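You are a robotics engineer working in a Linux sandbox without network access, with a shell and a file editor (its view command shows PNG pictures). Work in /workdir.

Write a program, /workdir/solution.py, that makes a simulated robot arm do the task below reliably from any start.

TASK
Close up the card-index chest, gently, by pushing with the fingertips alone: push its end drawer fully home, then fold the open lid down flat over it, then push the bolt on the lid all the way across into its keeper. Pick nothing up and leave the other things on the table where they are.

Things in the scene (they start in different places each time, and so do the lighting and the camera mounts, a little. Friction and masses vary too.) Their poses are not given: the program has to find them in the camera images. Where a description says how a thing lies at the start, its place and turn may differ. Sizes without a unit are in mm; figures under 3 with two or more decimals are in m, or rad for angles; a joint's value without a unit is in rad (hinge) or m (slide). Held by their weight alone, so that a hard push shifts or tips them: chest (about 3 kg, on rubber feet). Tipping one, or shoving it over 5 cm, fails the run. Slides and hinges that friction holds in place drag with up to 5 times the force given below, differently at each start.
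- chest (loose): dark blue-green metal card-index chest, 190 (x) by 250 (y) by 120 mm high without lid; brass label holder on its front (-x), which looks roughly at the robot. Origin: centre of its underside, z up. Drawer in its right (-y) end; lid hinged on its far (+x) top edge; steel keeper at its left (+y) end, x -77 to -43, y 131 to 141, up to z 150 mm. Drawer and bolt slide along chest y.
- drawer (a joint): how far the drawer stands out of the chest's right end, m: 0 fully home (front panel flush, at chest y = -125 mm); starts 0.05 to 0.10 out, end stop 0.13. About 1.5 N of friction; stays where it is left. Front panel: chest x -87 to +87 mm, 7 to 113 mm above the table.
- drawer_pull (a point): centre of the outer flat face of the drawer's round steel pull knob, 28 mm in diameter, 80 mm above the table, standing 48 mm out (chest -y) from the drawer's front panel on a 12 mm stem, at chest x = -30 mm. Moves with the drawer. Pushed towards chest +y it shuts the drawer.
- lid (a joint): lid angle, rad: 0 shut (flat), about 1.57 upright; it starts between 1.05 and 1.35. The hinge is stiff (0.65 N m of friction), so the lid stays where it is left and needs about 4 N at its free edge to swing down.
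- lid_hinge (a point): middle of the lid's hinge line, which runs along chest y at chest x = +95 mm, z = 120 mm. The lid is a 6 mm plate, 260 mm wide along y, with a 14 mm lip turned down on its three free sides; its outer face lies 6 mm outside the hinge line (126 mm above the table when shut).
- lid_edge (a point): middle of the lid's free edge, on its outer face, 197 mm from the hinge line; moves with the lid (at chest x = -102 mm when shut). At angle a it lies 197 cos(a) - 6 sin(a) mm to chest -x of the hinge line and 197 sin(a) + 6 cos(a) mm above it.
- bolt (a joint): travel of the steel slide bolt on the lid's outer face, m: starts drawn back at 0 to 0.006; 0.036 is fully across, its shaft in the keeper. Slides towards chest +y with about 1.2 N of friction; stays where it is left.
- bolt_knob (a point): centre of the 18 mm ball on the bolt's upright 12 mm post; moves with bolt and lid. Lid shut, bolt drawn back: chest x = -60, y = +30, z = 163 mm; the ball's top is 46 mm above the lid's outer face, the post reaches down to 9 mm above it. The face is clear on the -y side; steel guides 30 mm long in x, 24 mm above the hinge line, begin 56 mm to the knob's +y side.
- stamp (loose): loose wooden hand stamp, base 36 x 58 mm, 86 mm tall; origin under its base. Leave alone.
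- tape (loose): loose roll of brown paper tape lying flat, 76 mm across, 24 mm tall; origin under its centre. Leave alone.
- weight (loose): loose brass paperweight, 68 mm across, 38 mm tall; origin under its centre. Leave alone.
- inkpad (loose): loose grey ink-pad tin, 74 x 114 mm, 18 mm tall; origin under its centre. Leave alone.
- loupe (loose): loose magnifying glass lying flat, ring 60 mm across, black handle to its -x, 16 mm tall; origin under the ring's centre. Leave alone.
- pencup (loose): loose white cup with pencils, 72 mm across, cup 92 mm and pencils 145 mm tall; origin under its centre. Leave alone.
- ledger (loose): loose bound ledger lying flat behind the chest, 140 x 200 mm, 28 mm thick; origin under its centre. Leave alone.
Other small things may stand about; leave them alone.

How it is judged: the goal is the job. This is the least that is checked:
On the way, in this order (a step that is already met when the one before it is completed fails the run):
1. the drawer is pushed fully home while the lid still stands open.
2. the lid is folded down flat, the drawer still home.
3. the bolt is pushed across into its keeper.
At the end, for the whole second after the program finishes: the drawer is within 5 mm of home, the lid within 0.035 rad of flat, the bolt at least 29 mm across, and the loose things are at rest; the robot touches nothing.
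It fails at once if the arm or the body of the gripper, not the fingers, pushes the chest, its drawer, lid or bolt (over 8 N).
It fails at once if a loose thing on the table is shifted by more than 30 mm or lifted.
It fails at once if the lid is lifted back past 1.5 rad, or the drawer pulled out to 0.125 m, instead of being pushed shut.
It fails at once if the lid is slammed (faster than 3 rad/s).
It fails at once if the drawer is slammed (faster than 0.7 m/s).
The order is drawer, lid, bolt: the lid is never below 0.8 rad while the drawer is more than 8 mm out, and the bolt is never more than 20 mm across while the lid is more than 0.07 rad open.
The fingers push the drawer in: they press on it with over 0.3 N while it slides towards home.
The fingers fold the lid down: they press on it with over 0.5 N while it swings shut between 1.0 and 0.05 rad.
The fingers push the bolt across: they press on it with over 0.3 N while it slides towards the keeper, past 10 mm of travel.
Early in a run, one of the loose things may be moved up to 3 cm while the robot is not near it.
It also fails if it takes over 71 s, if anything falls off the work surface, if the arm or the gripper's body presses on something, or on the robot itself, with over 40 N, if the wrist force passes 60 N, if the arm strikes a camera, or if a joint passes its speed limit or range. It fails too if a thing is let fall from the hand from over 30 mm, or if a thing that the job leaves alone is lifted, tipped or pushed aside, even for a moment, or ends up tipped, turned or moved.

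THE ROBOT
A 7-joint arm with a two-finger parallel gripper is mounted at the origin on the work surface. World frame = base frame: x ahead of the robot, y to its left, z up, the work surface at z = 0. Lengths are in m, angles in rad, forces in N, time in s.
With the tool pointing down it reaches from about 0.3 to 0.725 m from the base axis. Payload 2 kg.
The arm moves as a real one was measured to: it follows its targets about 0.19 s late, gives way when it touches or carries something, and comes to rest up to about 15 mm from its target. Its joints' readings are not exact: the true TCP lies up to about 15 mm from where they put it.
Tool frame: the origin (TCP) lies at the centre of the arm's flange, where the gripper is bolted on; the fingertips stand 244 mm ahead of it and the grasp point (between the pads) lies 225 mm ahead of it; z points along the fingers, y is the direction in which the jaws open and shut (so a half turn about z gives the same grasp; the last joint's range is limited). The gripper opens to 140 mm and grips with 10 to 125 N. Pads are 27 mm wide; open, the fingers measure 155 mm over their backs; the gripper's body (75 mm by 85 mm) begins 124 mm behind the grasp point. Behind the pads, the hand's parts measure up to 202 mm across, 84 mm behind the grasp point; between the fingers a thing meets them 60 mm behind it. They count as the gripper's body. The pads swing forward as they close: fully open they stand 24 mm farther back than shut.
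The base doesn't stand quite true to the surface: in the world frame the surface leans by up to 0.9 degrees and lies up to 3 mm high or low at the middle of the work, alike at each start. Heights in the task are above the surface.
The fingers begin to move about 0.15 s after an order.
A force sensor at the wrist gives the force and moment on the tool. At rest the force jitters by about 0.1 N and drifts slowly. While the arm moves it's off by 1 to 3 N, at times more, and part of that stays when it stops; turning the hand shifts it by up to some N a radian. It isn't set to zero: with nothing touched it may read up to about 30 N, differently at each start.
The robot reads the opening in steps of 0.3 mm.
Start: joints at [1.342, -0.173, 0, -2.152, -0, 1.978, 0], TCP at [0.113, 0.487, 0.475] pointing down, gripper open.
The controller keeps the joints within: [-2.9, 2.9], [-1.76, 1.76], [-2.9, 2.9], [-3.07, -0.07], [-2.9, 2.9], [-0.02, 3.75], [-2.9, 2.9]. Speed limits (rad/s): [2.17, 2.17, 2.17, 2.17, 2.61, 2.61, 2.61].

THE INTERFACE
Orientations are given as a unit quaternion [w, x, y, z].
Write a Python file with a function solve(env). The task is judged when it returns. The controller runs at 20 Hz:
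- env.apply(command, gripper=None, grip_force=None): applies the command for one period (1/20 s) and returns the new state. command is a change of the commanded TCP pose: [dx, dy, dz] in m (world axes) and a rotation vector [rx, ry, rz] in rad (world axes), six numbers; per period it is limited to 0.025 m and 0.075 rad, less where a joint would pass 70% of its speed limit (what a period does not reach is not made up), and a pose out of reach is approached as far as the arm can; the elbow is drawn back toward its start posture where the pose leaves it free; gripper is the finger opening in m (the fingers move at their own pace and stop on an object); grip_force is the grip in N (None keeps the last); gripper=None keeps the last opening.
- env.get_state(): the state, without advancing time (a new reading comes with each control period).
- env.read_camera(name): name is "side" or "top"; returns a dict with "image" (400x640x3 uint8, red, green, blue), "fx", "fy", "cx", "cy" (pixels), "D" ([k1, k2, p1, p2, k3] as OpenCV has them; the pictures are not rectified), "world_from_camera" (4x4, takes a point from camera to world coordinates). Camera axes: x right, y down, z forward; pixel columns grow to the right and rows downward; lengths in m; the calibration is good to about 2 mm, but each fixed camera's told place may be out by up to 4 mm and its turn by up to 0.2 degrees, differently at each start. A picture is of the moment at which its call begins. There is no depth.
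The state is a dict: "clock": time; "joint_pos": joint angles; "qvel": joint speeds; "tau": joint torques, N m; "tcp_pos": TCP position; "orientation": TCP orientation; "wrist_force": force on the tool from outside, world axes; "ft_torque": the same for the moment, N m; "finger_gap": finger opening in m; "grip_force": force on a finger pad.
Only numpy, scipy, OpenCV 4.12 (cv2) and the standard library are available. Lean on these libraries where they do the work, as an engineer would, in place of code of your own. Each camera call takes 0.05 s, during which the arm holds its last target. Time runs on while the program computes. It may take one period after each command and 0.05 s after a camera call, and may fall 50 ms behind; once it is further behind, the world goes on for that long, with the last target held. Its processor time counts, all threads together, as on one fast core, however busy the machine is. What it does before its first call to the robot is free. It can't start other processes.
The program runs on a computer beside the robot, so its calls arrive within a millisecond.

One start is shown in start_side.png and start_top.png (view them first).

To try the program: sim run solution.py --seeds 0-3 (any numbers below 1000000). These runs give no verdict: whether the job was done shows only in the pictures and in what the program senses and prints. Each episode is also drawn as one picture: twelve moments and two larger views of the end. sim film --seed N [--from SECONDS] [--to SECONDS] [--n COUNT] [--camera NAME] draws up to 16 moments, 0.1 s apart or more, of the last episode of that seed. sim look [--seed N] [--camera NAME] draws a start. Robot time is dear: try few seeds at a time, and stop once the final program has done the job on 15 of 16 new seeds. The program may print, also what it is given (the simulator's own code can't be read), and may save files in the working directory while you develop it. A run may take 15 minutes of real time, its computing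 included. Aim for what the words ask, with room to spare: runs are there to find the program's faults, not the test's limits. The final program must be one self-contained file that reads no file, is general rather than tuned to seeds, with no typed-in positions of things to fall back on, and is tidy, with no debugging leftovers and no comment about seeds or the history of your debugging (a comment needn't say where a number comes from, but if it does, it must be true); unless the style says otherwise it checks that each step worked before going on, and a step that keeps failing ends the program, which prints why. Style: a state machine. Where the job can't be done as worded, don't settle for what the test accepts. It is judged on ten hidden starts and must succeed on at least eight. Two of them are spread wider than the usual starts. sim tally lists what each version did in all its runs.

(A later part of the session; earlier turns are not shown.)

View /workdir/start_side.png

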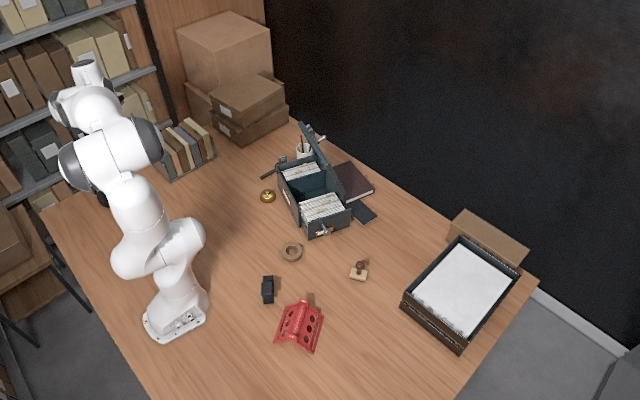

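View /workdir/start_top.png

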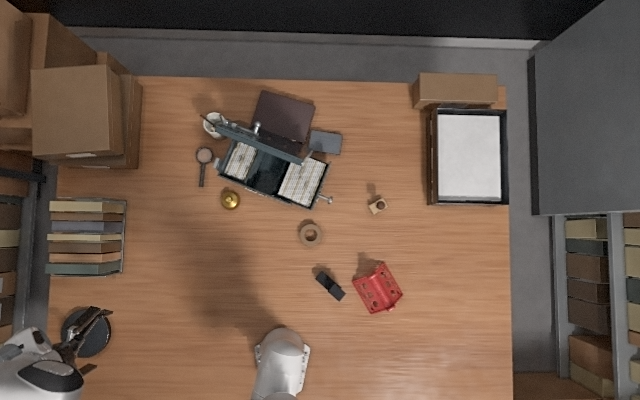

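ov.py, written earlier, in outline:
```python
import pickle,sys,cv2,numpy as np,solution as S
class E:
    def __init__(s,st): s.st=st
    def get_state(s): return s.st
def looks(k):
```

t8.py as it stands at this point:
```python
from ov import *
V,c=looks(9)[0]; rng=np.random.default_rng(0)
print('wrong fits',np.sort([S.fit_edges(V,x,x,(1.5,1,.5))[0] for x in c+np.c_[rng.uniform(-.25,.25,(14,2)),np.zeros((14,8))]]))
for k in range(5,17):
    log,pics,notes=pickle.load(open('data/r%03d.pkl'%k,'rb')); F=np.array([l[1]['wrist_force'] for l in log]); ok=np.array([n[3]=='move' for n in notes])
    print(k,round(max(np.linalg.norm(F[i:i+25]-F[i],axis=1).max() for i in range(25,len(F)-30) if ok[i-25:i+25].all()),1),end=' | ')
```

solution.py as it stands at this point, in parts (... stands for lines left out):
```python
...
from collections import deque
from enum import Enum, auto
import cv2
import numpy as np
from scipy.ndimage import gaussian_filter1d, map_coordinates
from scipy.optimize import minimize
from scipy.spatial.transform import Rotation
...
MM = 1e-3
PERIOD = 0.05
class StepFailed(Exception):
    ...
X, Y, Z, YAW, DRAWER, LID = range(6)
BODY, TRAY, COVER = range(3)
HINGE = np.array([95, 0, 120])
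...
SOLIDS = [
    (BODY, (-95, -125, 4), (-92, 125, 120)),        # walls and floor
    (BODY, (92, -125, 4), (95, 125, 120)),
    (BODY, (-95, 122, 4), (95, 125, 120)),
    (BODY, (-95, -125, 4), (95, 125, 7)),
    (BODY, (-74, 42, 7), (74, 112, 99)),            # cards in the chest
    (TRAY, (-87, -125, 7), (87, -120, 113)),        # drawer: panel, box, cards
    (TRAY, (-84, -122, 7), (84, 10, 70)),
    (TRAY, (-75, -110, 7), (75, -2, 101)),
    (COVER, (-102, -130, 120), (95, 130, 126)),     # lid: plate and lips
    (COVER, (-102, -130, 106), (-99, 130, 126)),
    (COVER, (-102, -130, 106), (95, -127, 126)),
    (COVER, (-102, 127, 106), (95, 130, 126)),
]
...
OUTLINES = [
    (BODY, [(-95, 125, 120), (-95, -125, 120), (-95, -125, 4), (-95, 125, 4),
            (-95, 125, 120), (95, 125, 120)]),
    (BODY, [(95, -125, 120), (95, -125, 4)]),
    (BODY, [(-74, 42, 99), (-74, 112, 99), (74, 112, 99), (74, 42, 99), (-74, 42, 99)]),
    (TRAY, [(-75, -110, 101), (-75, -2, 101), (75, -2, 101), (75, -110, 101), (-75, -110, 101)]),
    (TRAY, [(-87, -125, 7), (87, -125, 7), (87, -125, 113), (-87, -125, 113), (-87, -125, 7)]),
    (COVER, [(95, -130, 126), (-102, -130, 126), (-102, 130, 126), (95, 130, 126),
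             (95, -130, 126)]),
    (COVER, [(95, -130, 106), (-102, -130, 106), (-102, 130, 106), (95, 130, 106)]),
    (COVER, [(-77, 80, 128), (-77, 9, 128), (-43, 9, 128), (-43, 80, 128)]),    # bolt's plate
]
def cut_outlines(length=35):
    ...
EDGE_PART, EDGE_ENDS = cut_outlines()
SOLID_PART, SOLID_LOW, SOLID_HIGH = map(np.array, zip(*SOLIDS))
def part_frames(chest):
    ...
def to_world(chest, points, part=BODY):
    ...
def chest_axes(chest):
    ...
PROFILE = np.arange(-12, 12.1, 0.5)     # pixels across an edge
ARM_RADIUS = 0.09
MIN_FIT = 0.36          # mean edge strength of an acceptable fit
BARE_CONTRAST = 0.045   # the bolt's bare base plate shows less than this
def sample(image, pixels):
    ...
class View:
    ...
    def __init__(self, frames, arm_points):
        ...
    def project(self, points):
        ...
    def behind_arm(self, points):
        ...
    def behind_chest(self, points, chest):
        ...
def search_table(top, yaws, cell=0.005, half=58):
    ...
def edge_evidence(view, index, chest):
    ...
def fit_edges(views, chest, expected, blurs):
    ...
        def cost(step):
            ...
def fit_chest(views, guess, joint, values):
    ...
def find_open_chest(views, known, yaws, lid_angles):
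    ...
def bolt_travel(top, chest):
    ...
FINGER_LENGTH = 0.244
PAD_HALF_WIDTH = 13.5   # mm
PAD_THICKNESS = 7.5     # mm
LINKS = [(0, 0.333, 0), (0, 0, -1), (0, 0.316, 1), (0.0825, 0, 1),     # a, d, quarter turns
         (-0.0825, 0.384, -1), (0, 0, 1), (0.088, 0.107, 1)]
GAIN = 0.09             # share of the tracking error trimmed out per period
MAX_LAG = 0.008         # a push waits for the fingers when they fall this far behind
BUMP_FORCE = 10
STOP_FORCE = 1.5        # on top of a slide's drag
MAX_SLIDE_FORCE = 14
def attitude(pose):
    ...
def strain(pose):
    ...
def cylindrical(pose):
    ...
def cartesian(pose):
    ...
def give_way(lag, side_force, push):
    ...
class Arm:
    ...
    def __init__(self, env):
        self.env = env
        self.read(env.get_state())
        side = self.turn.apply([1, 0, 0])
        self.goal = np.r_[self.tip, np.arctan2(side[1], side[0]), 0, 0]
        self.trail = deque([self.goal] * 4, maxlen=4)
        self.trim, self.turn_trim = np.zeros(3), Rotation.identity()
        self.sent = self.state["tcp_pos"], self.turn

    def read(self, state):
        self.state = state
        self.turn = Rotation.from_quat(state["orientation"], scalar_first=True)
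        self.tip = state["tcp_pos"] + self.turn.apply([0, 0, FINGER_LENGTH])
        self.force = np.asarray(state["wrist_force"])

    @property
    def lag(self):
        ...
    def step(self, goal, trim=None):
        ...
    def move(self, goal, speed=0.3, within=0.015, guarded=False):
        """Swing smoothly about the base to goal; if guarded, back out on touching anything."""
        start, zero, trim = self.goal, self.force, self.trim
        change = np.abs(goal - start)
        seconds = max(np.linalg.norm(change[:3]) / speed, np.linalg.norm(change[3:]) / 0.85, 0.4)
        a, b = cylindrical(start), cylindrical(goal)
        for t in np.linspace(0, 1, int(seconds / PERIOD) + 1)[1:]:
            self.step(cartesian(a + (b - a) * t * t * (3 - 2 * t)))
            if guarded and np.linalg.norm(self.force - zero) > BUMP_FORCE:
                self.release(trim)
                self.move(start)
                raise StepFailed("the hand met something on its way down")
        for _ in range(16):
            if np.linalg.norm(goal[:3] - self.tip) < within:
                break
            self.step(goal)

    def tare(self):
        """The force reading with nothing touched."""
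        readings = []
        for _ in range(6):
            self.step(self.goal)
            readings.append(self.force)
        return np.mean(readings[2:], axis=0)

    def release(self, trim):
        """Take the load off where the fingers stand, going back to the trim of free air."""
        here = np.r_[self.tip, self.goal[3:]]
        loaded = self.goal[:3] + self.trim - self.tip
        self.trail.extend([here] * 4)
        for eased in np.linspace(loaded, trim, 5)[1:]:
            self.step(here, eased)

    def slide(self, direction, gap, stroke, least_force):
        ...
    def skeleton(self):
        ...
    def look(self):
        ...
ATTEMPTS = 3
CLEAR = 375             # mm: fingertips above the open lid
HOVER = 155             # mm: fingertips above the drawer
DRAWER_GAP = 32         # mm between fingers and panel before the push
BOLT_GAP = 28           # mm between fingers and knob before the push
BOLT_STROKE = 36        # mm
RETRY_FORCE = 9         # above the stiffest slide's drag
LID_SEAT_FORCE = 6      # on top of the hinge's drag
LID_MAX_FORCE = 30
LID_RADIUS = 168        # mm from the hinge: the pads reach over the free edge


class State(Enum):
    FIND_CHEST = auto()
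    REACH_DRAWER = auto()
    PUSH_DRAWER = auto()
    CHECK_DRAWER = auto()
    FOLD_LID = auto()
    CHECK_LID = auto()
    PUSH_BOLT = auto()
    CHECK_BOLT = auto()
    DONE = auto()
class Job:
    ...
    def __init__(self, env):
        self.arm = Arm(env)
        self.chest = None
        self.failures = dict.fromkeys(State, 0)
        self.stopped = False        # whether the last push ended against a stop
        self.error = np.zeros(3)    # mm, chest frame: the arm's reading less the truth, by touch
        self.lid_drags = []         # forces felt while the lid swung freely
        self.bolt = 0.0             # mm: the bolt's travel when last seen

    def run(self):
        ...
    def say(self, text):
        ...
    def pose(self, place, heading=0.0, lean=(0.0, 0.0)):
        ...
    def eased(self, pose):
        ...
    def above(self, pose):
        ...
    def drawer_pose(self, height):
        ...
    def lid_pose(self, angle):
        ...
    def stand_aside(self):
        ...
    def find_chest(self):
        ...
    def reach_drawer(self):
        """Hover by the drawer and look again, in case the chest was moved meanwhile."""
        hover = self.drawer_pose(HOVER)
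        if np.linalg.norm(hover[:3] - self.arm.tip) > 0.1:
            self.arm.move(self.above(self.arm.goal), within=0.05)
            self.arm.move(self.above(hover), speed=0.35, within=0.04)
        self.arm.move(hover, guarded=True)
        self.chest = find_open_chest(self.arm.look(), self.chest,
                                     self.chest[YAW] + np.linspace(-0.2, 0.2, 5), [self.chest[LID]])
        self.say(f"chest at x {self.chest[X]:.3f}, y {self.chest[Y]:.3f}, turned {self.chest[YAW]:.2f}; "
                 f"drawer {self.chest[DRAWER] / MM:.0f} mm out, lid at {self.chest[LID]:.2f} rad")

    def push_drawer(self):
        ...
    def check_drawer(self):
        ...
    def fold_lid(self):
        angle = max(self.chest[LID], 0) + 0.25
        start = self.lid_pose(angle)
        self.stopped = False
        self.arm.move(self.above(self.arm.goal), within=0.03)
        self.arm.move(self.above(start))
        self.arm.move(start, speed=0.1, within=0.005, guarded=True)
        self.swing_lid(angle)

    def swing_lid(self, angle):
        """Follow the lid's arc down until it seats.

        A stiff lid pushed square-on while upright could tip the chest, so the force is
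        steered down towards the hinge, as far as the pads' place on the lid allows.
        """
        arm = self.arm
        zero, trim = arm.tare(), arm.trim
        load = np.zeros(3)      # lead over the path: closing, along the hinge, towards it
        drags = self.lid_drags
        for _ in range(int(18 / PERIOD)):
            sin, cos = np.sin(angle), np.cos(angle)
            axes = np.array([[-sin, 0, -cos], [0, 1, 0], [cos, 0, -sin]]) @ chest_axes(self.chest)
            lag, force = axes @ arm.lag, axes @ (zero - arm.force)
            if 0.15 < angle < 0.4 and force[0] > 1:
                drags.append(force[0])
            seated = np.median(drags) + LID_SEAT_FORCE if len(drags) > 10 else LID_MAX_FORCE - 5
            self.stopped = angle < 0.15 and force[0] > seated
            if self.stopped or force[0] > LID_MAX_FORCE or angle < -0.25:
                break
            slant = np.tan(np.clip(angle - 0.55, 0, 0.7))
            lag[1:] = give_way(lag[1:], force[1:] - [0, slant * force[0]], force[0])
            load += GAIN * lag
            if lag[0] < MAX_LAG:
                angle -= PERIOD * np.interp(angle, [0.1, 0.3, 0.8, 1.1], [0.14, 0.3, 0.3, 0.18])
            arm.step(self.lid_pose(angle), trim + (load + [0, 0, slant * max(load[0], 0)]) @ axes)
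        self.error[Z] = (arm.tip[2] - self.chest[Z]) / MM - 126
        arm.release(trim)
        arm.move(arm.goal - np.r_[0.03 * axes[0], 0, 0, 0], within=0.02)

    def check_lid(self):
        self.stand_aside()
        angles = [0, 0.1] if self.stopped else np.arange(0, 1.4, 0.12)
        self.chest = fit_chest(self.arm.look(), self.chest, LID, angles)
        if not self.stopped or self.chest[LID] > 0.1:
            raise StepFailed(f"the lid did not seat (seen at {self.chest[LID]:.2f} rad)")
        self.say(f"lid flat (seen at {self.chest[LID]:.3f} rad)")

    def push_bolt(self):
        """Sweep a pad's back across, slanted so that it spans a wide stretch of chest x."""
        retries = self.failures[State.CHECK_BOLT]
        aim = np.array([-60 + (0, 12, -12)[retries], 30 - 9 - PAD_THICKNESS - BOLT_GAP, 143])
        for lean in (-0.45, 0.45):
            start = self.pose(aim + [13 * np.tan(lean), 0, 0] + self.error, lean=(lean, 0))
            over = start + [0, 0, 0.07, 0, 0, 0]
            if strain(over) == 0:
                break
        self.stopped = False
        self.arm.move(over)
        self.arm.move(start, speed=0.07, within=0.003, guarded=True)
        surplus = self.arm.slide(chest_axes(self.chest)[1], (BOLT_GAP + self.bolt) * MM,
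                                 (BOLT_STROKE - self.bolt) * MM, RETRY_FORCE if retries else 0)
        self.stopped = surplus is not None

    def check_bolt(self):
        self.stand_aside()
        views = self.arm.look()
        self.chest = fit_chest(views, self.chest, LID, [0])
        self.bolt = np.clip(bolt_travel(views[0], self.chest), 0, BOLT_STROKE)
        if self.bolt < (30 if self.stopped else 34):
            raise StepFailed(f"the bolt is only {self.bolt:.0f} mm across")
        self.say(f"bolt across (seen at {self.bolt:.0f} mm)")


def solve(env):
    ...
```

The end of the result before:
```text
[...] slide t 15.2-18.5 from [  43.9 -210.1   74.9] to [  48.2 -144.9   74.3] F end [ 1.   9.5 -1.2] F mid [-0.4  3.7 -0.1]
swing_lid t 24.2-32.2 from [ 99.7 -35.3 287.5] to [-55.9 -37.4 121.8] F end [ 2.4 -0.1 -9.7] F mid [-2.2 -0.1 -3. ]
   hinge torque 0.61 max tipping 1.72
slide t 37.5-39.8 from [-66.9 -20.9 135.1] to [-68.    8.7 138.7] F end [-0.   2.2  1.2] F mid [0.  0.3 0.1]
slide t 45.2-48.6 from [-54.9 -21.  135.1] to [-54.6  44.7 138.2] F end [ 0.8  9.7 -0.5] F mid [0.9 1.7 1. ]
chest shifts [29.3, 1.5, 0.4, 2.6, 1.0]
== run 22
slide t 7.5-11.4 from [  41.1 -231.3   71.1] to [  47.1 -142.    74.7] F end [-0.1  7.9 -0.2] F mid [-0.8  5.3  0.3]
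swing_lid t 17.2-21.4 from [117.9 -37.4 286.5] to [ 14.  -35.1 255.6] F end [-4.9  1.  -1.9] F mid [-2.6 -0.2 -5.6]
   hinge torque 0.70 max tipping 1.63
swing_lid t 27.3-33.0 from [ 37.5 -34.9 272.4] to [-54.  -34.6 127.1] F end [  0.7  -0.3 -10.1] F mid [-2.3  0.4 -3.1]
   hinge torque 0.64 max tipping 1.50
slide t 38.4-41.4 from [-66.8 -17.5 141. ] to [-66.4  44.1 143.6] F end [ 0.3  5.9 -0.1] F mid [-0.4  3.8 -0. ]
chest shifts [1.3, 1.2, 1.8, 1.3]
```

```bash
cd /workdir; cat > t9.py <<'E'
from ov import *
from scipy.spatial.transform import Rotation as Ro
for k in range(5,23):
    log,pics,notes=pickle.load(open('data/r%03d.pkl'%k,'rb'))
    g=[(l[1],n) for l,n in zip(log,notes) if n[3]=='swing_lid']; c=g[0][1][5]; A=S.chest_axes(c); E=S.to_world(c,[-102,-35,126],2)
    ez=(g[-1][1][2][2]-c[2])*1e3-126; out=[]
    f=np.array([-(A@(n[6]-st['wrist_force']))@[np.sin(n[7]),0,np.cos(n[7])] for st,n in g])
    for th in (2,2.5,3):
        i=np.argmax(f>th); st,n=g[i]; nx=Ro.from_quat(st['orientation'],scalar_first=True).apply([1,0,0])
        d=(n[2]-E)@nx*1e3-13.5; out.append((d-ez*nx[2])/(nx@A[0]))
    b=[(l[1],n) for l,n in zip(log,notes) if n[3]=='slide'][-12:]
    print(k,'lid %.2f'%c[5],'ez %.1f'%ez,'ex',np.round(out,1),'pre %.1f'%f[:max(1,np.argmax(f>2)-2)].max(),f[i-2:i+4].round(1),'boltF',np.mean([A@(n[6]-s['wrist_force']) for s,n in b],0).round(1))
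# where the fingers show in the top picture at the drawer
ims=[]
for k in (5,6,7,8,9,10,11,12,13,14,15,16):
    log,pics,notes=pickle.load(open('data/r%03d.pkl'%k,'rb')); V,c=looks(k)[2]; v=V[0]; st=pics[8][2]; R=Ro.from_quat(st['orientation'],scalar_first=True)
    W=lambda p:v.project(st['tcp_pos']+R.apply(np.array(p)*1e-3))+c[6:8]
    m=np.round(W([0,0,235])).astype(int);h=18;z=9
    im=cv2.resize(v.rgb.astype('u1')[m[1]-h:m[1]+h,m[0]-h:m[0]+h,::-1],None,fx=z,fy=z,interpolation=cv2.INTER_CUBIC)
    for x in(-13.5,13.5):
        for y in(-7.5,7.5): cv2.circle(im,tuple(((W([x,y,244])-m+h+.5)*z).astype(int)),3,(0,255,0),-1)
    ims.append(im)
cv2.imwrite('a.png',np.vstack([np.hstack(ims[i:i+4]) for i in (0,4,8)]))
E
python3 t9.py
```

View /workdir/a.png

```text
5 lid 1.25 ez -1.2 ex [1.9 1.9 1.9] pre 0.7 [-0.1  0.7  4.   4.3  5.   4.4] boltF [ 0.1  2.9 -0.1]
6 lid 1.21 ez -1.2 ex [4.2 4.2 4.2] pre 0.8 [-0.3  2.7  3.8  4.6  4.4  4.3] boltF [ 1.1  5.5 -0.3]
7 lid 1.25 ez -1.0 ex [3.3 3.3 3.3] pre 0.9 [2.8 2.9 3.4 3.9 4.3 4.7] boltF [0.1 2.6 0.3]
8 lid 1.26 ez -3.3 ex [1. 1. 1.] pre 0.7 [-0.3 -0.3  3.7  4.4  4.3  4.1] boltF [ 1.8  2.1 -0.2]
9 lid 1.09 ez -2.2 ex [3. 3. 3.] pre 0.8 [0.1 2.7 3.9 4.4 5.2 5.1] boltF [ 0.8  4.5 -0.3]
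10 lid 1.14 ez -1.2 ex [5.1 5.1 5.1] pre 1.0 [0.6 0.3 3.7 4.  3.4 4. ] boltF [-1.9  2.7  1.6]
11 lid 1.19 ez -1.1 ex [7.4 7.4 7.3] pre 0.8 [2.6 2.3 3.1 3.7 4.1 4.6] boltF [ 1.7  3.8 -0.7]
12 lid 1.06 ez -3.4 ex [8.7 8.7 8.6] pre 0.6 [2.6 2.9 3.9 4.5 4.6 4.9] boltF [ 0.5  3.4 -0.4]
13 lid 1.20 ez -1.9 ex [9.6 9.6 9.6] pre 1.1 [-0.5 -0.1  3.9  3.3  3.8  4.4] boltF [ 1.   2.2 -0.1]
14 lid 1.16 ez -2.4 ex [7.2 7.2 7.2] pre 1.0 [0.4 0.1 4.4 4.3 4.  4.4] boltF [ 1.4  4.1 -0.8]
15 lid 1.36 ez -0.1 ex [5.  5.  4.9] pre 0.8 [2.7 2.2 3.2 3.8 4.6 4.9] boltF [-0.   4.2  0.3]
16 lid 1.25 ez -2.8 ex [2.7 2.6 2.6] pre 0.7 [1.2 2.2 3.1 4.  4.3 5.2] boltF [ 0.7  4.2 -0.7]
17 lid 1.16 ez 0.2 ex [21.9 21.9 21.9] pre 0.7 [0.2 0.  3.9 4.2 4.  4.4] boltF [ 1.2  6.9 -1.1]
18 lid 1.25 ez -3.7 ex [-13.2 -13.2 -13.2] pre 0.8 [-0.1  0.   3.8  4.4  4.   3.9] boltF [1.6 2.1 0.2]
19 lid 1.16 ez 14.2 ex [6.8 6.8 6.8] pre 1.1 [0.2 0.4 4.8 4.7 4.7 4.5] boltF [ 0.9  4.5 -0.7]
20 lid 1.25 ez -17.5 ex [1.9 1.9 1.9] pre 0.9 [0.1 0.6 4.4 4.  4.  4.2] boltF [ 1.3  2.4 -0.6]
21 lid 1.25 ez -4.2 ex [1.4 1.4 1.4] pre 0.4 [-0.1 -0.5  4.   4.1  4.6  4.4] boltF [ 1.4  6.5 -0.4]
22 lid 1.36 ez 0.1 ex [4.6 4.5 4.5] pre 1.1 [0.8 2.3 3.5 4.1 4.7 4.7] boltF [0.2 4.4 0.1]
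```

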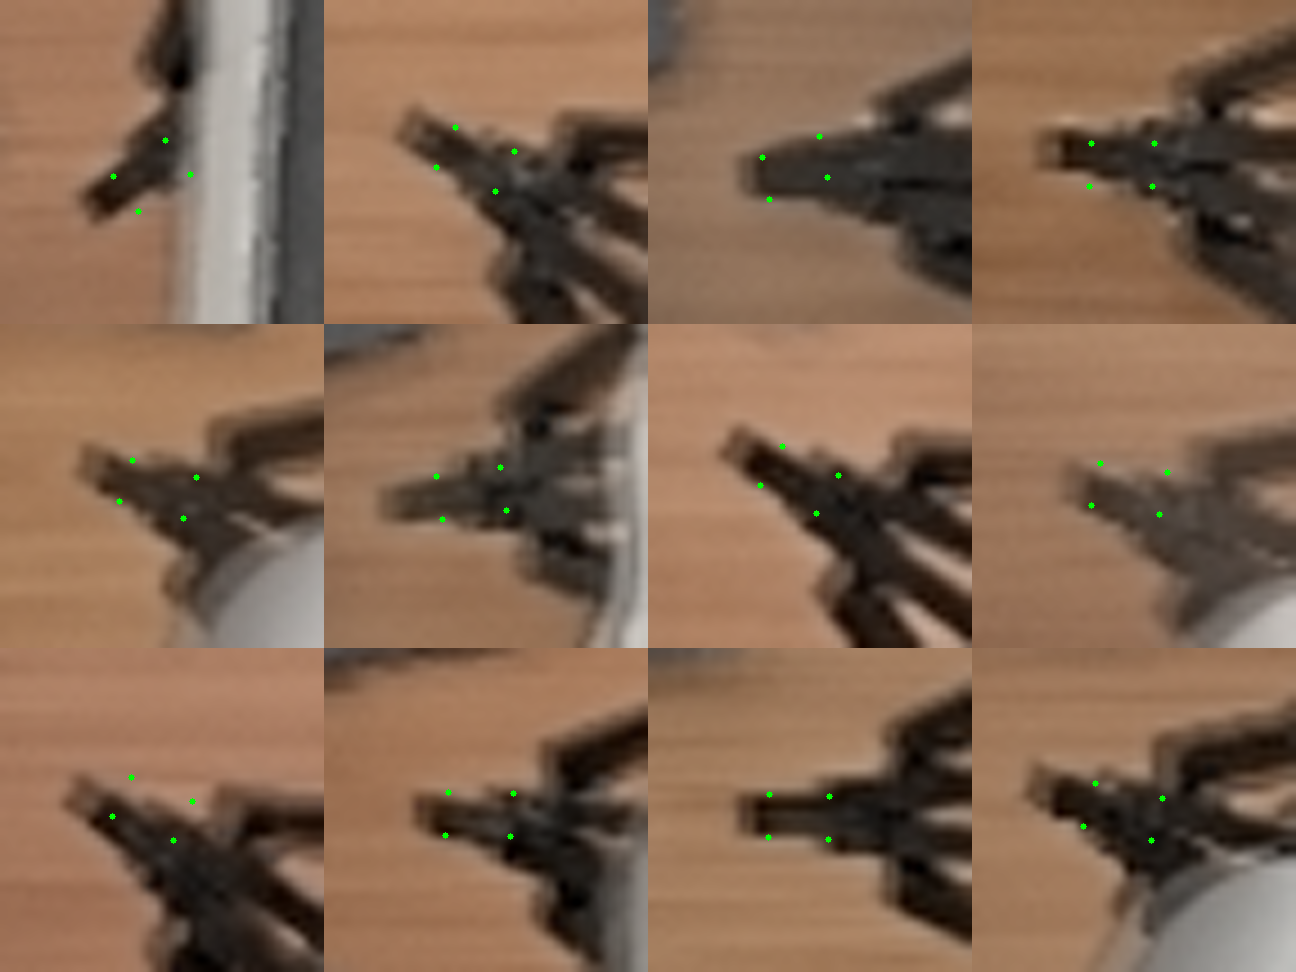

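```bash
cd /workdir; cat > t8.py <<'E'
from ov import *
np.set_printoptions(precision=1)
for k in (5,7,11,13,15,21):
    log,pics,notes=pickle.load(open('data/r%03d.pkl'%k,'rb')); F=np.array([l[1]['wrist_force'] for l in log]); t=np.array([n[0] for n in notes]); G=np.array([n[1] for n in notes])
    ok=np.array([n[3]=='move' for n in notes]); d=np.linalg.norm(np.diff(F,axis=0),axis=1)
    print(k,[(round(t[i],1),round(d[i],1),notes[i][3]) for i in np.argsort(-d)[:4]])
    v=np.diff(G[:,2]); down=(v<-1e-6)&ok[1:]; i=0; out=[]
    while i<len(down):
        if down[i]:
            j=i
            while j<len(down) and down[j]: j+=1
            if j-i>8: out.append('%.1fs:%.1f'%(t[i],np.linalg.norm(F[i:j+1]-F[i],axis=1).max()))
            i=j
        i+=1
    print('   descents',out)
E
python3 t8.py | sed 's/np.float64//g'
```

```text
5 [((24.6), (8.9), 'swing_lid'), ((25.8), (4.8), 'move'), ((33.7), (4.5), 'move'), ((25.9), (4.4), 'move')]
   descents ['4.0s:8.4', '5.5s:1.8', '16.1s:2.7', '27.1s:7.9', '28.5s:3.7']
7 [((2.3), (5.9), 'move'), ((2.5), (5.6), 'move'), ((5.0), (5.2), 'move'), ((25.6), (5.1), 'swing_lid')]
   descents ['4.2s:5.5', '5.8s:2.2', '15.9s:2.5', '28.4s:7.0', '30.0s:3.5']
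11 [((25.2), (9.8), 'swing_lid'), ((25.2), (9.6), 'swing_lid'), ((3.4), (6.6), 'move'), ((27.1), (5.7), 'move')]
   descents ['5.3s:4.4', '6.8s:2.8', '16.8s:2.7', '27.8s:6.2', '29.2s:3.6']
13 [((25.0), (7.6), 'swing_lid'), ((1.2), (5.7), 'move'), ((14.4), (5.5), 'move'), ((25.1), (5.2), 'swing_lid')]
   descents ['5.1s:3.6', '6.6s:3.1', '16.5s:3.1', '27.8s:5.4']
15 [((25.2), (9.8), 'swing_lid'), ((25.3), (9.5), 'swing_lid'), ((5.6), (6.3), 'move'), ((3.7), (6.0), 'move')]
   descents ['4.8s:4.5', '6.3s:2.0', '16.1s:3.4', '27.8s:6.5', '29.4s:5.0']
21 [((25.7), (5.9), 'swing_lid'), ((35.3), (4.8), 'move'), ((48.8), (4.6), 'release'), ((2.7), (4.4), 'move')]
   descents ['4.5s:5.2', '6.1s:3.9', '13.5s:3.2', '23.0s:2.3', '34.6s:7.6', '36.0s:3.1', '42.3s:6.0', '43.7s:3.6']
```

```bash
cd /workdir; python3 - <<'E'
s=open('solution.py').read()
def rep(a,b):
    global s
    assert s.count(a)==1,a
    s=s.replace(a,b)
def between(a,b,new):
    global s
    i=s.index(a); j=s.index(b,i); s=s[:i]+new+s[j:]
rep("        self.env = env\n","        self.env = env\n        self.recent_forces = deque(maxlen=4)\n")
rep('''        self.force = np.asarray(state["wrist_force"])
''','''        self.force = np.asarray(state["wrist_force"])
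        self.recent_forces.append(self.force)
        self.mean_force = np.mean(self.recent_forces, axis=0)
''')
rep("start, zero, trim = self.goal, self.force, self.trim","start, zero, trim = self.goal, self.mean_force, self.trim")
rep("np.linalg.norm(self.force - zero) > BUMP_FORCE","np.linalg.norm(self.mean_force - zero) > BUMP_FORCE")
between("        readings = []","\n    def release",'''        for _ in range(6):
            self.step(self.goal)
        return self.mean_force
''')
rep("self.arm.move(hover, guarded=True)","self.arm.move(hover, speed=0.18, guarded=True)")
rep("        self.bolt = 0.0 ","        self.lid_touch = None       # direction and size (mm) of the arm's error at first touch\n        self.bolt = 0.0 ")
rep('''            if 0.15 < angle < 0.4''','''            if self.lid_touch is None and self.chest[LID] > 0.9 and force[0] > TOUCH_FORCE:
                normal = arm.turn.apply([1, 0, 0])
                gap = (arm.tip - to_world(self.chest, (-102, 0, 126), COVER)) @ normal / MM
                self.lid_touch = chest_axes(self.chest) @ normal, gap - PAD_HALF_WIDTH
            if 0.15 < angle < 0.4''')
rep('''        self.error[Z] = (arm.tip[2] - self.chest[Z]) / MM - 126
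''','''        if self.stopped:
            self.learn_from_lid()
''')
rep('''    def check_lid(self):''','''    def learn_from_lid(self):
        """The seated lid gives the arm's error in height; the first touch then gives it in x."""
        self.error[Z] = (self.arm.tip[2] - self.chest[Z]) / MM - 126
        if self.lid_touch is not None:
            normal, error = self.lid_touch
            self.error[X] = np.clip((error - self.error[Z] * normal[Z]) / normal[X], -20, 20)

    def check_lid(self):''')
rep("LID_SEAT_FORCE = 6 ","TOUCH_FORCE = 2.5\nLID_SEAT_FORCE = 6 ")
rep("(0, 12, -12)[retries]","(0, -12, 12)[retries]")
rep("(30 if self.stopped else 34)","(30 if self.stopped else 33)")
rep('''        self.arm.move(self.above(self.arm.goal), within=0.03)
''','''        self.arm.move(self.above(self.arm.goal), within=0.03)
''')
open('solution.py','w').write(s)
E
sed -n '/^# ---.* the arm/,$p' solution.py; awk 'length>100{print FILENAME": "FNR": "length}' solution.py
```

```text
# ---------------------------------------------------------------- the arm

# A pose is a vector: the fingertips' place (3), the heading of the tool's x axis,
# and how far the fingers point away from straight down along world x and y (2).
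FINGER_LENGTH = 0.244
PAD_HALF_WIDTH = 13.5   # mm
PAD_THICKNESS = 7.5     # mm
LINKS = [(0, 0.333, 0), (0, 0, -1), (0, 0.316, 1), (0.0825, 0, 1),     # a, d, quarter turns
         (-0.0825, 0.384, -1), (0, 0, 1), (0.088, 0.107, 1)]
GAIN = 0.09             # share of the tracking error trimmed out per period
MAX_LAG = 0.008         # a push waits for the fingers when they fall this far behind
BUMP_FORCE = 10
STOP_FORCE = 1.5        # on top of a slide's drag
MAX_SLIDE_FORCE = 14


def attitude(pose):
    lean = Rotation.from_rotvec([pose[5], -pose[4], 0])
    return lean * Rotation.from_euler("ZX", [pose[3], np.pi])


def strain(pose):
    """How far (m) the wrist is too stretched out, or too folded in, for comfort; else 0."""
    finger = attitude(pose).apply([0, 0, 1])
    wrist = pose[:3] - (FINGER_LENGTH + LINKS[6][1]) * finger
    outward = np.cross(finger, np.cross(wrist * [1, 1, 0], finger))
    wrist -= LINKS[6][0] * outward / np.linalg.norm(outward)
    span = np.linalg.norm(wrist - [0, 0, LINKS[0][1]])
    return max(0, 0.29 - span, span - 0.67, 0.16 - np.hypot(*wrist[:2]))


def cylindrical(pose):
    return np.r_[np.hypot(*pose[:2]), np.arctan2(pose[1], pose[0]), pose[2:]]


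def cartesian(pose):
    return np.r_[pose[0] * np.cos(pose[1]), pose[0] * np.sin(pose[1]), pose[2:]]


def give_way(lag, side_force, push):
    """Sideways error to trim: a pushing finger may stray a little to shed side force."""
    slack = np.clip(0.003 * (push - 1.5), 0, 0.010)
    return np.clip(-0.0015 * side_force, lag - slack, lag + slack)


class Arm:
    """Fingertip servo that trims out the arm's sag and stiction, allowing for its delay."""

    def __init__(self, env):
        self.env = env
        self.recent_forces = deque(maxlen=4)
        self.read(env.get_state())
        side = self.turn.apply([1, 0, 0])
        self.goal = np.r_[self.tip, np.arctan2(side[1], side[0]), 0, 0]
        self.trail = deque([self.goal] * 4, maxlen=4)
        self.trim, self.turn_trim = np.zeros(3), Rotation.identity()
        self.sent = self.state["tcp_pos"], self.turn

    def read(self, state):
        self.state = state
        self.turn = Rotation.from_quat(state["orientation"], scalar_first=True)
        self.tip = state["tcp_pos"] + self.turn.apply([0, 0, FINGER_LENGTH])
        self.force = np.asarray(state["wrist_force"])
        self.recent_forces.append(self.force)
        self.mean_force = np.mean(self.recent_forces, axis=0)

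    @property
    def lag(self):
        """From the fingertips to where they should be by now."""
        return self.trail[0][:3] - self.tip

    def step(self, goal, trim=None):
        """One period towards goal. A given trim replaces the servo's own."""
        self.trim = self.trim + GAIN * self.lag if trim is None else trim
        twist = (attitude(self.trail[0]) * self.turn.inv()).as_rotvec()
        self.turn_trim = Rotation.from_rotvec(GAIN * twist) * self.turn_trim
        turn = self.turn_trim * attitude(goal)
        flange = goal[:3] + self.trim - turn.apply([0, 0, FINGER_LENGTH])
        command = np.r_[flange - self.sent[0], (turn * self.sent[1].inv()).as_rotvec()]
        self.read(self.env.apply(command, gripper=0.0, grip_force=40))
        self.sent, self.goal = (flange, turn), goal
        self.trail.append(goal)

    def move(self, goal, speed=0.3, within=0.015, guarded=False):
        """Swing smoothly about the base to goal; if guarded, back out on touching anything."""
        start, zero, trim = self.goal, self.mean_force, self.trim
        change = np.abs(goal - start)
        seconds = max(np.linalg.norm(change[:3]) / speed, np.linalg.norm(change[3:]) / 0.85, 0.4)
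        a, b = cylindrical(start), cylindrical(goal)
        for t in np.linspace(0, 1, int(seconds / PERIOD) + 1)[1:]:
            self.step(cartesian(a + (b - a) * t * t * (3 - 2 * t)))
            if guarded and np.linalg.norm(self.mean_force - zero) > BUMP_FORCE:
                self.release(trim)
                self.move(start)
                raise StepFailed("the hand met something on its way down")
        for _ in range(16):
            if np.linalg.norm(goal[:3] - self.tip) < within:
                break
            self.step(goal)

    def tare(self):
        """The force reading with nothing touched."""
        for _ in range(6):
            self.step(self.goal)
        return self.mean_force

    def release(self, trim):
        """Take the load off where the fingers stand, going back to the trim of free air."""
        here = np.r_[self.tip, self.goal[3:]]
        loaded = self.goal[:3] + self.trim - self.tip
        self.trail.extend([here] * 4)
        for eased in np.linspace(loaded, trim, 5)[1:]:
            self.step(here, eased)

    def slide(self, direction, gap, stroke, least_force):
        """Push a slide, gap ahead and stroke long, to its stop; then draw back.

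        The chest slips at little more than a stiff slide's drag, so the stop is told by
        the fingers stalling while the force climbs just past the drag felt before it.
        Returns how far beyond its expected place the stop lay, or None if none was felt.
        """
        zero, start, free = self.tare(), self.goal, self.trim
        up = np.array([0, 0, 1])
        axes = np.array([direction, np.cross(up, direction), up])
        places, forces = [], []
        travel, last, surplus = 0.0, gap + stroke + 0.025, None
        for _ in range(int(12 / PERIOD)):
            lag, force = axes @ self.lag, axes @ (zero - self.force)
            place = (self.tip - start[:3]) @ direction
            places.append(place)
            forces.append(force[0])
            push = np.mean(forces[-3:])
            if push > 3.5 and place > gap - 0.02:   # touching: at most the stroke is left
                last = min(last, place + stroke + 0.008)
            before = [f for p, f in zip(places, forces) if 0.002 < place - p < 0.012]
            if place > gap + stroke / 2 and before and place - places[-4] < 0.001:
                if push > max(np.percentile(before, 75) + STOP_FORCE, least_force):
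                    surplus = place - gap - stroke
            if surplus is not None or place > last or push > MAX_SLIDE_FORCE:
                break
            if lag[0] < MAX_LAG:
                travel += PERIOD * np.interp(gap + stroke - travel, [0.01, 0.03], [0.016, 0.035])
            lag[1:] = give_way(lag[1:], force[1:], push)
            self.step(start + np.r_[travel * direction, 0, 0, 0], self.trim + GAIN * lag @ axes)
        self.release(free)
        self.move(self.goal - np.r_[0.025 * direction, 0, 0, 0])
        return surplus

    def skeleton(self):
        """Points along the arm from base to hand, to tell what it hides."""
        turn, joints = Rotation.identity(), [np.zeros(3)]
        for (a, d, quarters), angle in zip(LINKS, self.state["joint_pos"]):
            along = turn.apply([a, 0, 0])
            turn = turn * Rotation.from_euler("XZ", [quarters * np.pi / 2, angle])
            joints.append(joints[-1] + along + turn.apply([0, 0, d]))
        joints.append(self.tip - self.turn.apply([0, 0, ARM_RADIUS]))
        return np.linspace(joints[:-1], joints[1:], 6).reshape(-1, 3)

    def look(self):
        """Top and side views, each the mean of two frames."""
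        points = self.skeleton()
        return [View([self.env.read_camera(name) for _ in range(2)], points)
                for name in ("top", "side")]


# ---------------------------------------------------------------- the job

ATTEMPTS = 3
CLEAR = 375             # mm: fingertips above the open lid
HOVER = 155             # mm: fingertips above the drawer
DRAWER_GAP = 32         # mm between fingers and panel before the push
BOLT_GAP = 28           # mm between fingers and knob before the push
BOLT_STROKE = 36        # mm
RETRY_FORCE = 9         # above the stiffest slide's drag
TOUCH_FORCE = 2.5
LID_SEAT_FORCE = 6      # on top of the hinge's drag
LID_MAX_FORCE = 30
LID_RADIUS = 168        # mm from the hinge: the pads reach over the free edge


class State(Enum):
    FIND_CHEST = auto()
    REACH_DRAWER = auto()
    PUSH_DRAWER = auto()
    CHECK_DRAWER = auto()
    FOLD_LID = auto()
    CHECK_LID = auto()
    PUSH_BOLT = auto()
    CHECK_BOLT = auto()
    DONE = auto()


class Job:
    """One method for each state; it returns, or raises StepFailed."""

    def __init__(self, env):
        self.arm = Arm(env)
        self.chest = None
        self.failures = dict.fromkeys(State, 0)
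        self.stopped = False        # whether the last push ended against a stop
        self.error = np.zeros(3)    # mm, chest frame: the arm's reading less the truth, by touch
        self.lid_drags = []         # forces felt while the lid swung freely
        self.lid_touch = None       # direction and size (mm) of the arm's error at first touch
        self.bolt = 0.0             # mm: the bolt's travel when last seen

    def run(self):
        table = {   # state: action, next state, state to try again from
            State.FIND_CHEST: (self.find_chest, State.REACH_DRAWER, State.FIND_CHEST),
            State.REACH_DRAWER: (self.reach_drawer, State.PUSH_DRAWER, State.REACH_DRAWER),
            State.PUSH_DRAWER: (self.push_drawer, State.CHECK_DRAWER, State.REACH_DRAWER),
            State.CHECK_DRAWER: (self.check_drawer, State.FOLD_LID, State.PUSH_DRAWER),
            State.FOLD_LID: (self.fold_lid, State.CHECK_LID, State.CHECK_LID),
            State.CHECK_LID: (self.check_lid, State.PUSH_BOLT, State.FOLD_LID),
            State.PUSH_BOLT: (self.push_bolt, State.CHECK_BOLT, State.CHECK_BOLT),
            State.CHECK_BOLT: (self.check_bolt, State.DONE, State.PUSH_BOLT),
        }
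        state = State.FIND_CHEST
        while state is not State.DONE:
            action, onward, again = table[state]
            try:
                action()
                state = onward
            except StepFailed as why:
                self.say(f"{state.name} failed: {why}")
                self.failures[state] += 1
                if self.failures[state] == ATTEMPTS:
                    self.say(f"giving up: {state.name} failed {ATTEMPTS} times")
                    return
                state = again
        self.say("the chest is closed and bolted")

    def say(self, text):
        print(f"{self.arm.state['clock']:5.1f} s  {text}")

    # Poses

    def pose(self, place, heading=0.0, lean=(0.0, 0.0)):
        """A pose from a place (mm), heading and lean in the chest's frame."""
        return np.r_[to_world(self.chest, place), self.chest[YAW] + heading,
                     lean @ chest_axes(self.chest)[:2, :2]]

    def eased(self, pose):
        """The pose, leaning more or less along chest x if the arm's reach needs that."""
        forward = np.r_[0, 0, 0, 0, chest_axes(self.chest)[0, :2]]
        extras = sorted(np.arange(-0.3, 0.46, 0.05), key=abs)
        return min((pose + extra * forward for extra in extras), key=strain)

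    def above(self, pose):
        """A pose at travelling height over this one, drawn in if it is out of reach."""
        high = self.eased(np.r_[pose[:2], CLEAR * MM, pose[3:]])
        high[:3] -= 2 * strain(high) * chest_axes(self.chest)[0] * (np.hypot(*high[:2]) > 0.5)
        return high

    def drawer_pose(self, height):
        """Off the front panel, beside the pull, the hand leaning away from the lid."""
        y = -125 - self.chest[DRAWER] / MM - PAD_HALF_WIDTH - DRAWER_GAP
        pose = self.eased(self.pose((43, y, HOVER), -np.pi / 2, (0.15, 0.55)))
        pose[3] += np.prod(chest_axes(self.chest)[:2, :2] @ pose[4:]) / 2    # jaws along the panel
        pose[2] = self.chest[Z] + height * MM
        return pose

    def lid_pose(self, angle):
        """The pads' edge on the lid at this angle, beside the bolt."""
        lean = np.clip(0.42 * angle, 0, 0.5)
        touch = HINGE + Rotation.from_rotvec([0, angle, 0]).apply([-LID_RADIUS, -35, 6])
        return self.pose(touch + PAD_HALF_WIDTH * np.array([np.cos(lean), 0, np.sin(lean)]),
                         lean=(lean, 0))

    def stand_aside(self):
        """Rise and swing left, out of both cameras' way."""
        bearing = min(np.arctan2(self.chest[Y], self.chest[X]) + 0.65, 1.3)
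        self.arm.move(self.above(self.arm.goal), within=0.05)
        self.arm.move(cartesian([0.42, bearing, CLEAR * MM, bearing, 0, 0]), within=0.03)

    # States

    def find_chest(self):
        self.chest = find_open_chest(self.arm.look(), np.zeros(10),
                                     np.radians(np.arange(-60, 76, 5)), [1.05, 1.15, 1.25, 1.35])

    def reach_drawer(self):
        """Hover by the drawer and look again, in case the chest was moved meanwhile."""
        hover = self.drawer_pose(HOVER)
        if np.linalg.norm(hover[:3] - self.arm.tip) > 0.1:
            self.arm.move(self.above(self.arm.goal), within=0.05)
            self.arm.move(self.above(hover), speed=0.35, within=0.04)
        self.arm.move(hover, speed=0.18, guarded=True)
        self.chest = find_open_chest(self.arm.look(), self.chest,
                                     self.chest[YAW] + np.linspace(-0.2, 0.2, 5), [self.chest[LID]])
        self.say(f"chest at x {self.chest[X]:.3f}, y {self.chest[Y]:.3f}, turned {self.chest[YAW]:.2f}; "
                 f"drawer {self.chest[DRAWER] / MM:.0f} mm out, lid at {self.chest[LID]:.2f} rad")

    def push_drawer(self):
        self.arm.move(self.drawer_pose(HOVER))
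        self.arm.move(self.drawer_pose(76), speed=0.1, within=0.006, guarded=True)
        surplus = self.arm.slide(chest_axes(self.chest)[1], DRAWER_GAP * MM, self.chest[DRAWER],
                                 RETRY_FORCE if self.failures[State.CHECK_DRAWER] else 0)
        self.stopped = surplus is not None
        self.error[Y] = surplus / MM if self.stopped else 0
        self.arm.move(self.arm.goal + [0, 0, 0.08, 0, 0, 0], within=0.03)

    def check_drawer(self):
        self.arm.move(self.drawer_pose(HOVER))
        self.chest = fit_chest(self.arm.look(), self.chest, DRAWER,
                               np.linspace(0, self.chest[DRAWER], 5))
        out = self.chest[DRAWER] / MM
        firm = self.stopped and self.failures[State.CHECK_DRAWER]   # stalled above any drag
        if out > (8 if firm else 4):
            raise StepFailed(f"the drawer is still {out:.0f} mm out")
        self.say(f"drawer home (seen at {out:.1f} mm)")

    def fold_lid(self):
        angle = max(self.chest[LID], 0) + 0.25
        start = self.lid_pose(angle)
        self.stopped = False
        self.arm.move(self.above(self.arm.goal), within=0.03)
        self.arm.move(self.above(start))
        self.arm.move(start, speed=0.1, within=0.005, guarded=True)
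        self.swing_lid(angle)

    def swing_lid(self, angle):
        """Follow the lid's arc down until it seats.

        A stiff lid pushed square-on while upright could tip the chest, so the force is
        steered down towards the hinge, as far as the pads' place on the lid allows.
        """
        arm = self.arm
        zero, trim = arm.tare(), arm.trim
        load = np.zeros(3)      # lead over the path: closing, along the hinge, towards it
        drags = self.lid_drags
        for _ in range(int(18 / PERIOD)):
            sin, cos = np.sin(angle), np.cos(angle)
            axes = np.array([[-sin, 0, -cos], [0, 1, 0], [cos, 0, -sin]]) @ chest_axes(self.chest)
            lag, force = axes @ arm.lag, axes @ (zero - arm.force)
            if self.lid_touch is None and self.chest[LID] > 0.9 and force[0] > TOUCH_FORCE:
                normal = arm.turn.apply([1, 0, 0])
                gap = (arm.tip - to_world(self.chest, (-102, 0, 126), COVER)) @ normal / MM
                self.lid_touch = chest_axes(self.chest) @ normal, gap - PAD_HALF_WIDTH
            if 0.15 < angle < 0.4 and force[0] > 1:
                drags.append(force[0])
            seated = np.median(drags) + LID_SEAT_FORCE if len(drags) > 10 else LID_MAX_FORCE - 5
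            self.stopped = angle < 0.15 and force[0] > seated
            if self.stopped or force[0] > LID_MAX_FORCE or angle < -0.25:
                break
            slant = np.tan(np.clip(angle - 0.55, 0, 0.7))
            lag[1:] = give_way(lag[1:], force[1:] - [0, slant * force[0]], force[0])
            load += GAIN * lag
            if lag[0] < MAX_LAG:
                angle -= PERIOD * np.interp(angle, [0.1, 0.3, 0.8, 1.1], [0.14, 0.3, 0.3, 0.18])
            arm.step(self.lid_pose(angle), trim + (load + [0, 0, slant * max(load[0], 0)]) @ axes)
        if self.stopped:
            self.learn_from_lid()
        arm.release(trim)
        arm.move(arm.goal - np.r_[0.03 * axes[0], 0, 0, 0], within=0.02)

    def learn_from_lid(self):
        """The seated lid gives the arm's error in height; the first touch then gives it in x."""
        self.error[Z] = (self.arm.tip[2] - self.chest[Z]) / MM - 126
        if self.lid_touch is not None:
            normal, error = self.lid_touch
            self.error[X] = np.clip((error - self.error[Z] * normal[Z]) / normal[X], -20, 20)

    def check_lid(self):
        self.stand_aside()
        angles = [0, 0.1] if self.stopped else np.arange(0, 1.4, 0.12)
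        self.chest = fit_chest(self.arm.look(), self.chest, LID, angles)
        if not self.stopped or self.chest[LID] > 0.1:
            raise StepFailed(f"the lid did not seat (seen at {self.chest[LID]:.2f} rad)")
        self.say(f"lid flat (seen at {self.chest[LID]:.3f} rad)")

    def push_bolt(self):
        """Sweep a pad's back across, slanted so that it spans a wide stretch of chest x."""
        retries = self.failures[State.CHECK_BOLT]
        aim = np.array([-60 + (0, -12, 12)[retries], 30 - 9 - PAD_THICKNESS - BOLT_GAP, 143])
        for lean in (-0.45, 0.45):
            start = self.pose(aim + [13 * np.tan(lean), 0, 0] + self.error, lean=(lean, 0))
            over = start + [0, 0, 0.07, 0, 0, 0]
            if strain(over) == 0:
                break
        self.stopped = False
        self.arm.move(over)
        self.arm.move(start, speed=0.07, within=0.003, guarded=True)
        surplus = self.arm.slide(chest_axes(self.chest)[1], (BOLT_GAP + self.bolt) * MM,
                                 (BOLT_STROKE - self.bolt) * MM, RETRY_FORCE if retries else 0)
        self.stopped = surplus is not None

    def check_bolt(self):
        self.stand_aside()
        views = self.arm.look()
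        self.chest = fit_chest(views, self.chest, LID, [0])
        self.bolt = np.clip(bolt_travel(views[0], self.chest), 0, BOLT_STROKE)
        if self.bolt < (30 if self.stopped else 33):
            raise StepFailed(f"the bolt is only {self.bolt:.0f} mm across")
        self.say(f"bolt across (seen at {self.bolt:.0f} mm)")


def solve(env):
    Job(env).run()
solution.py: 176: 101
solution.py: 552: 105
```

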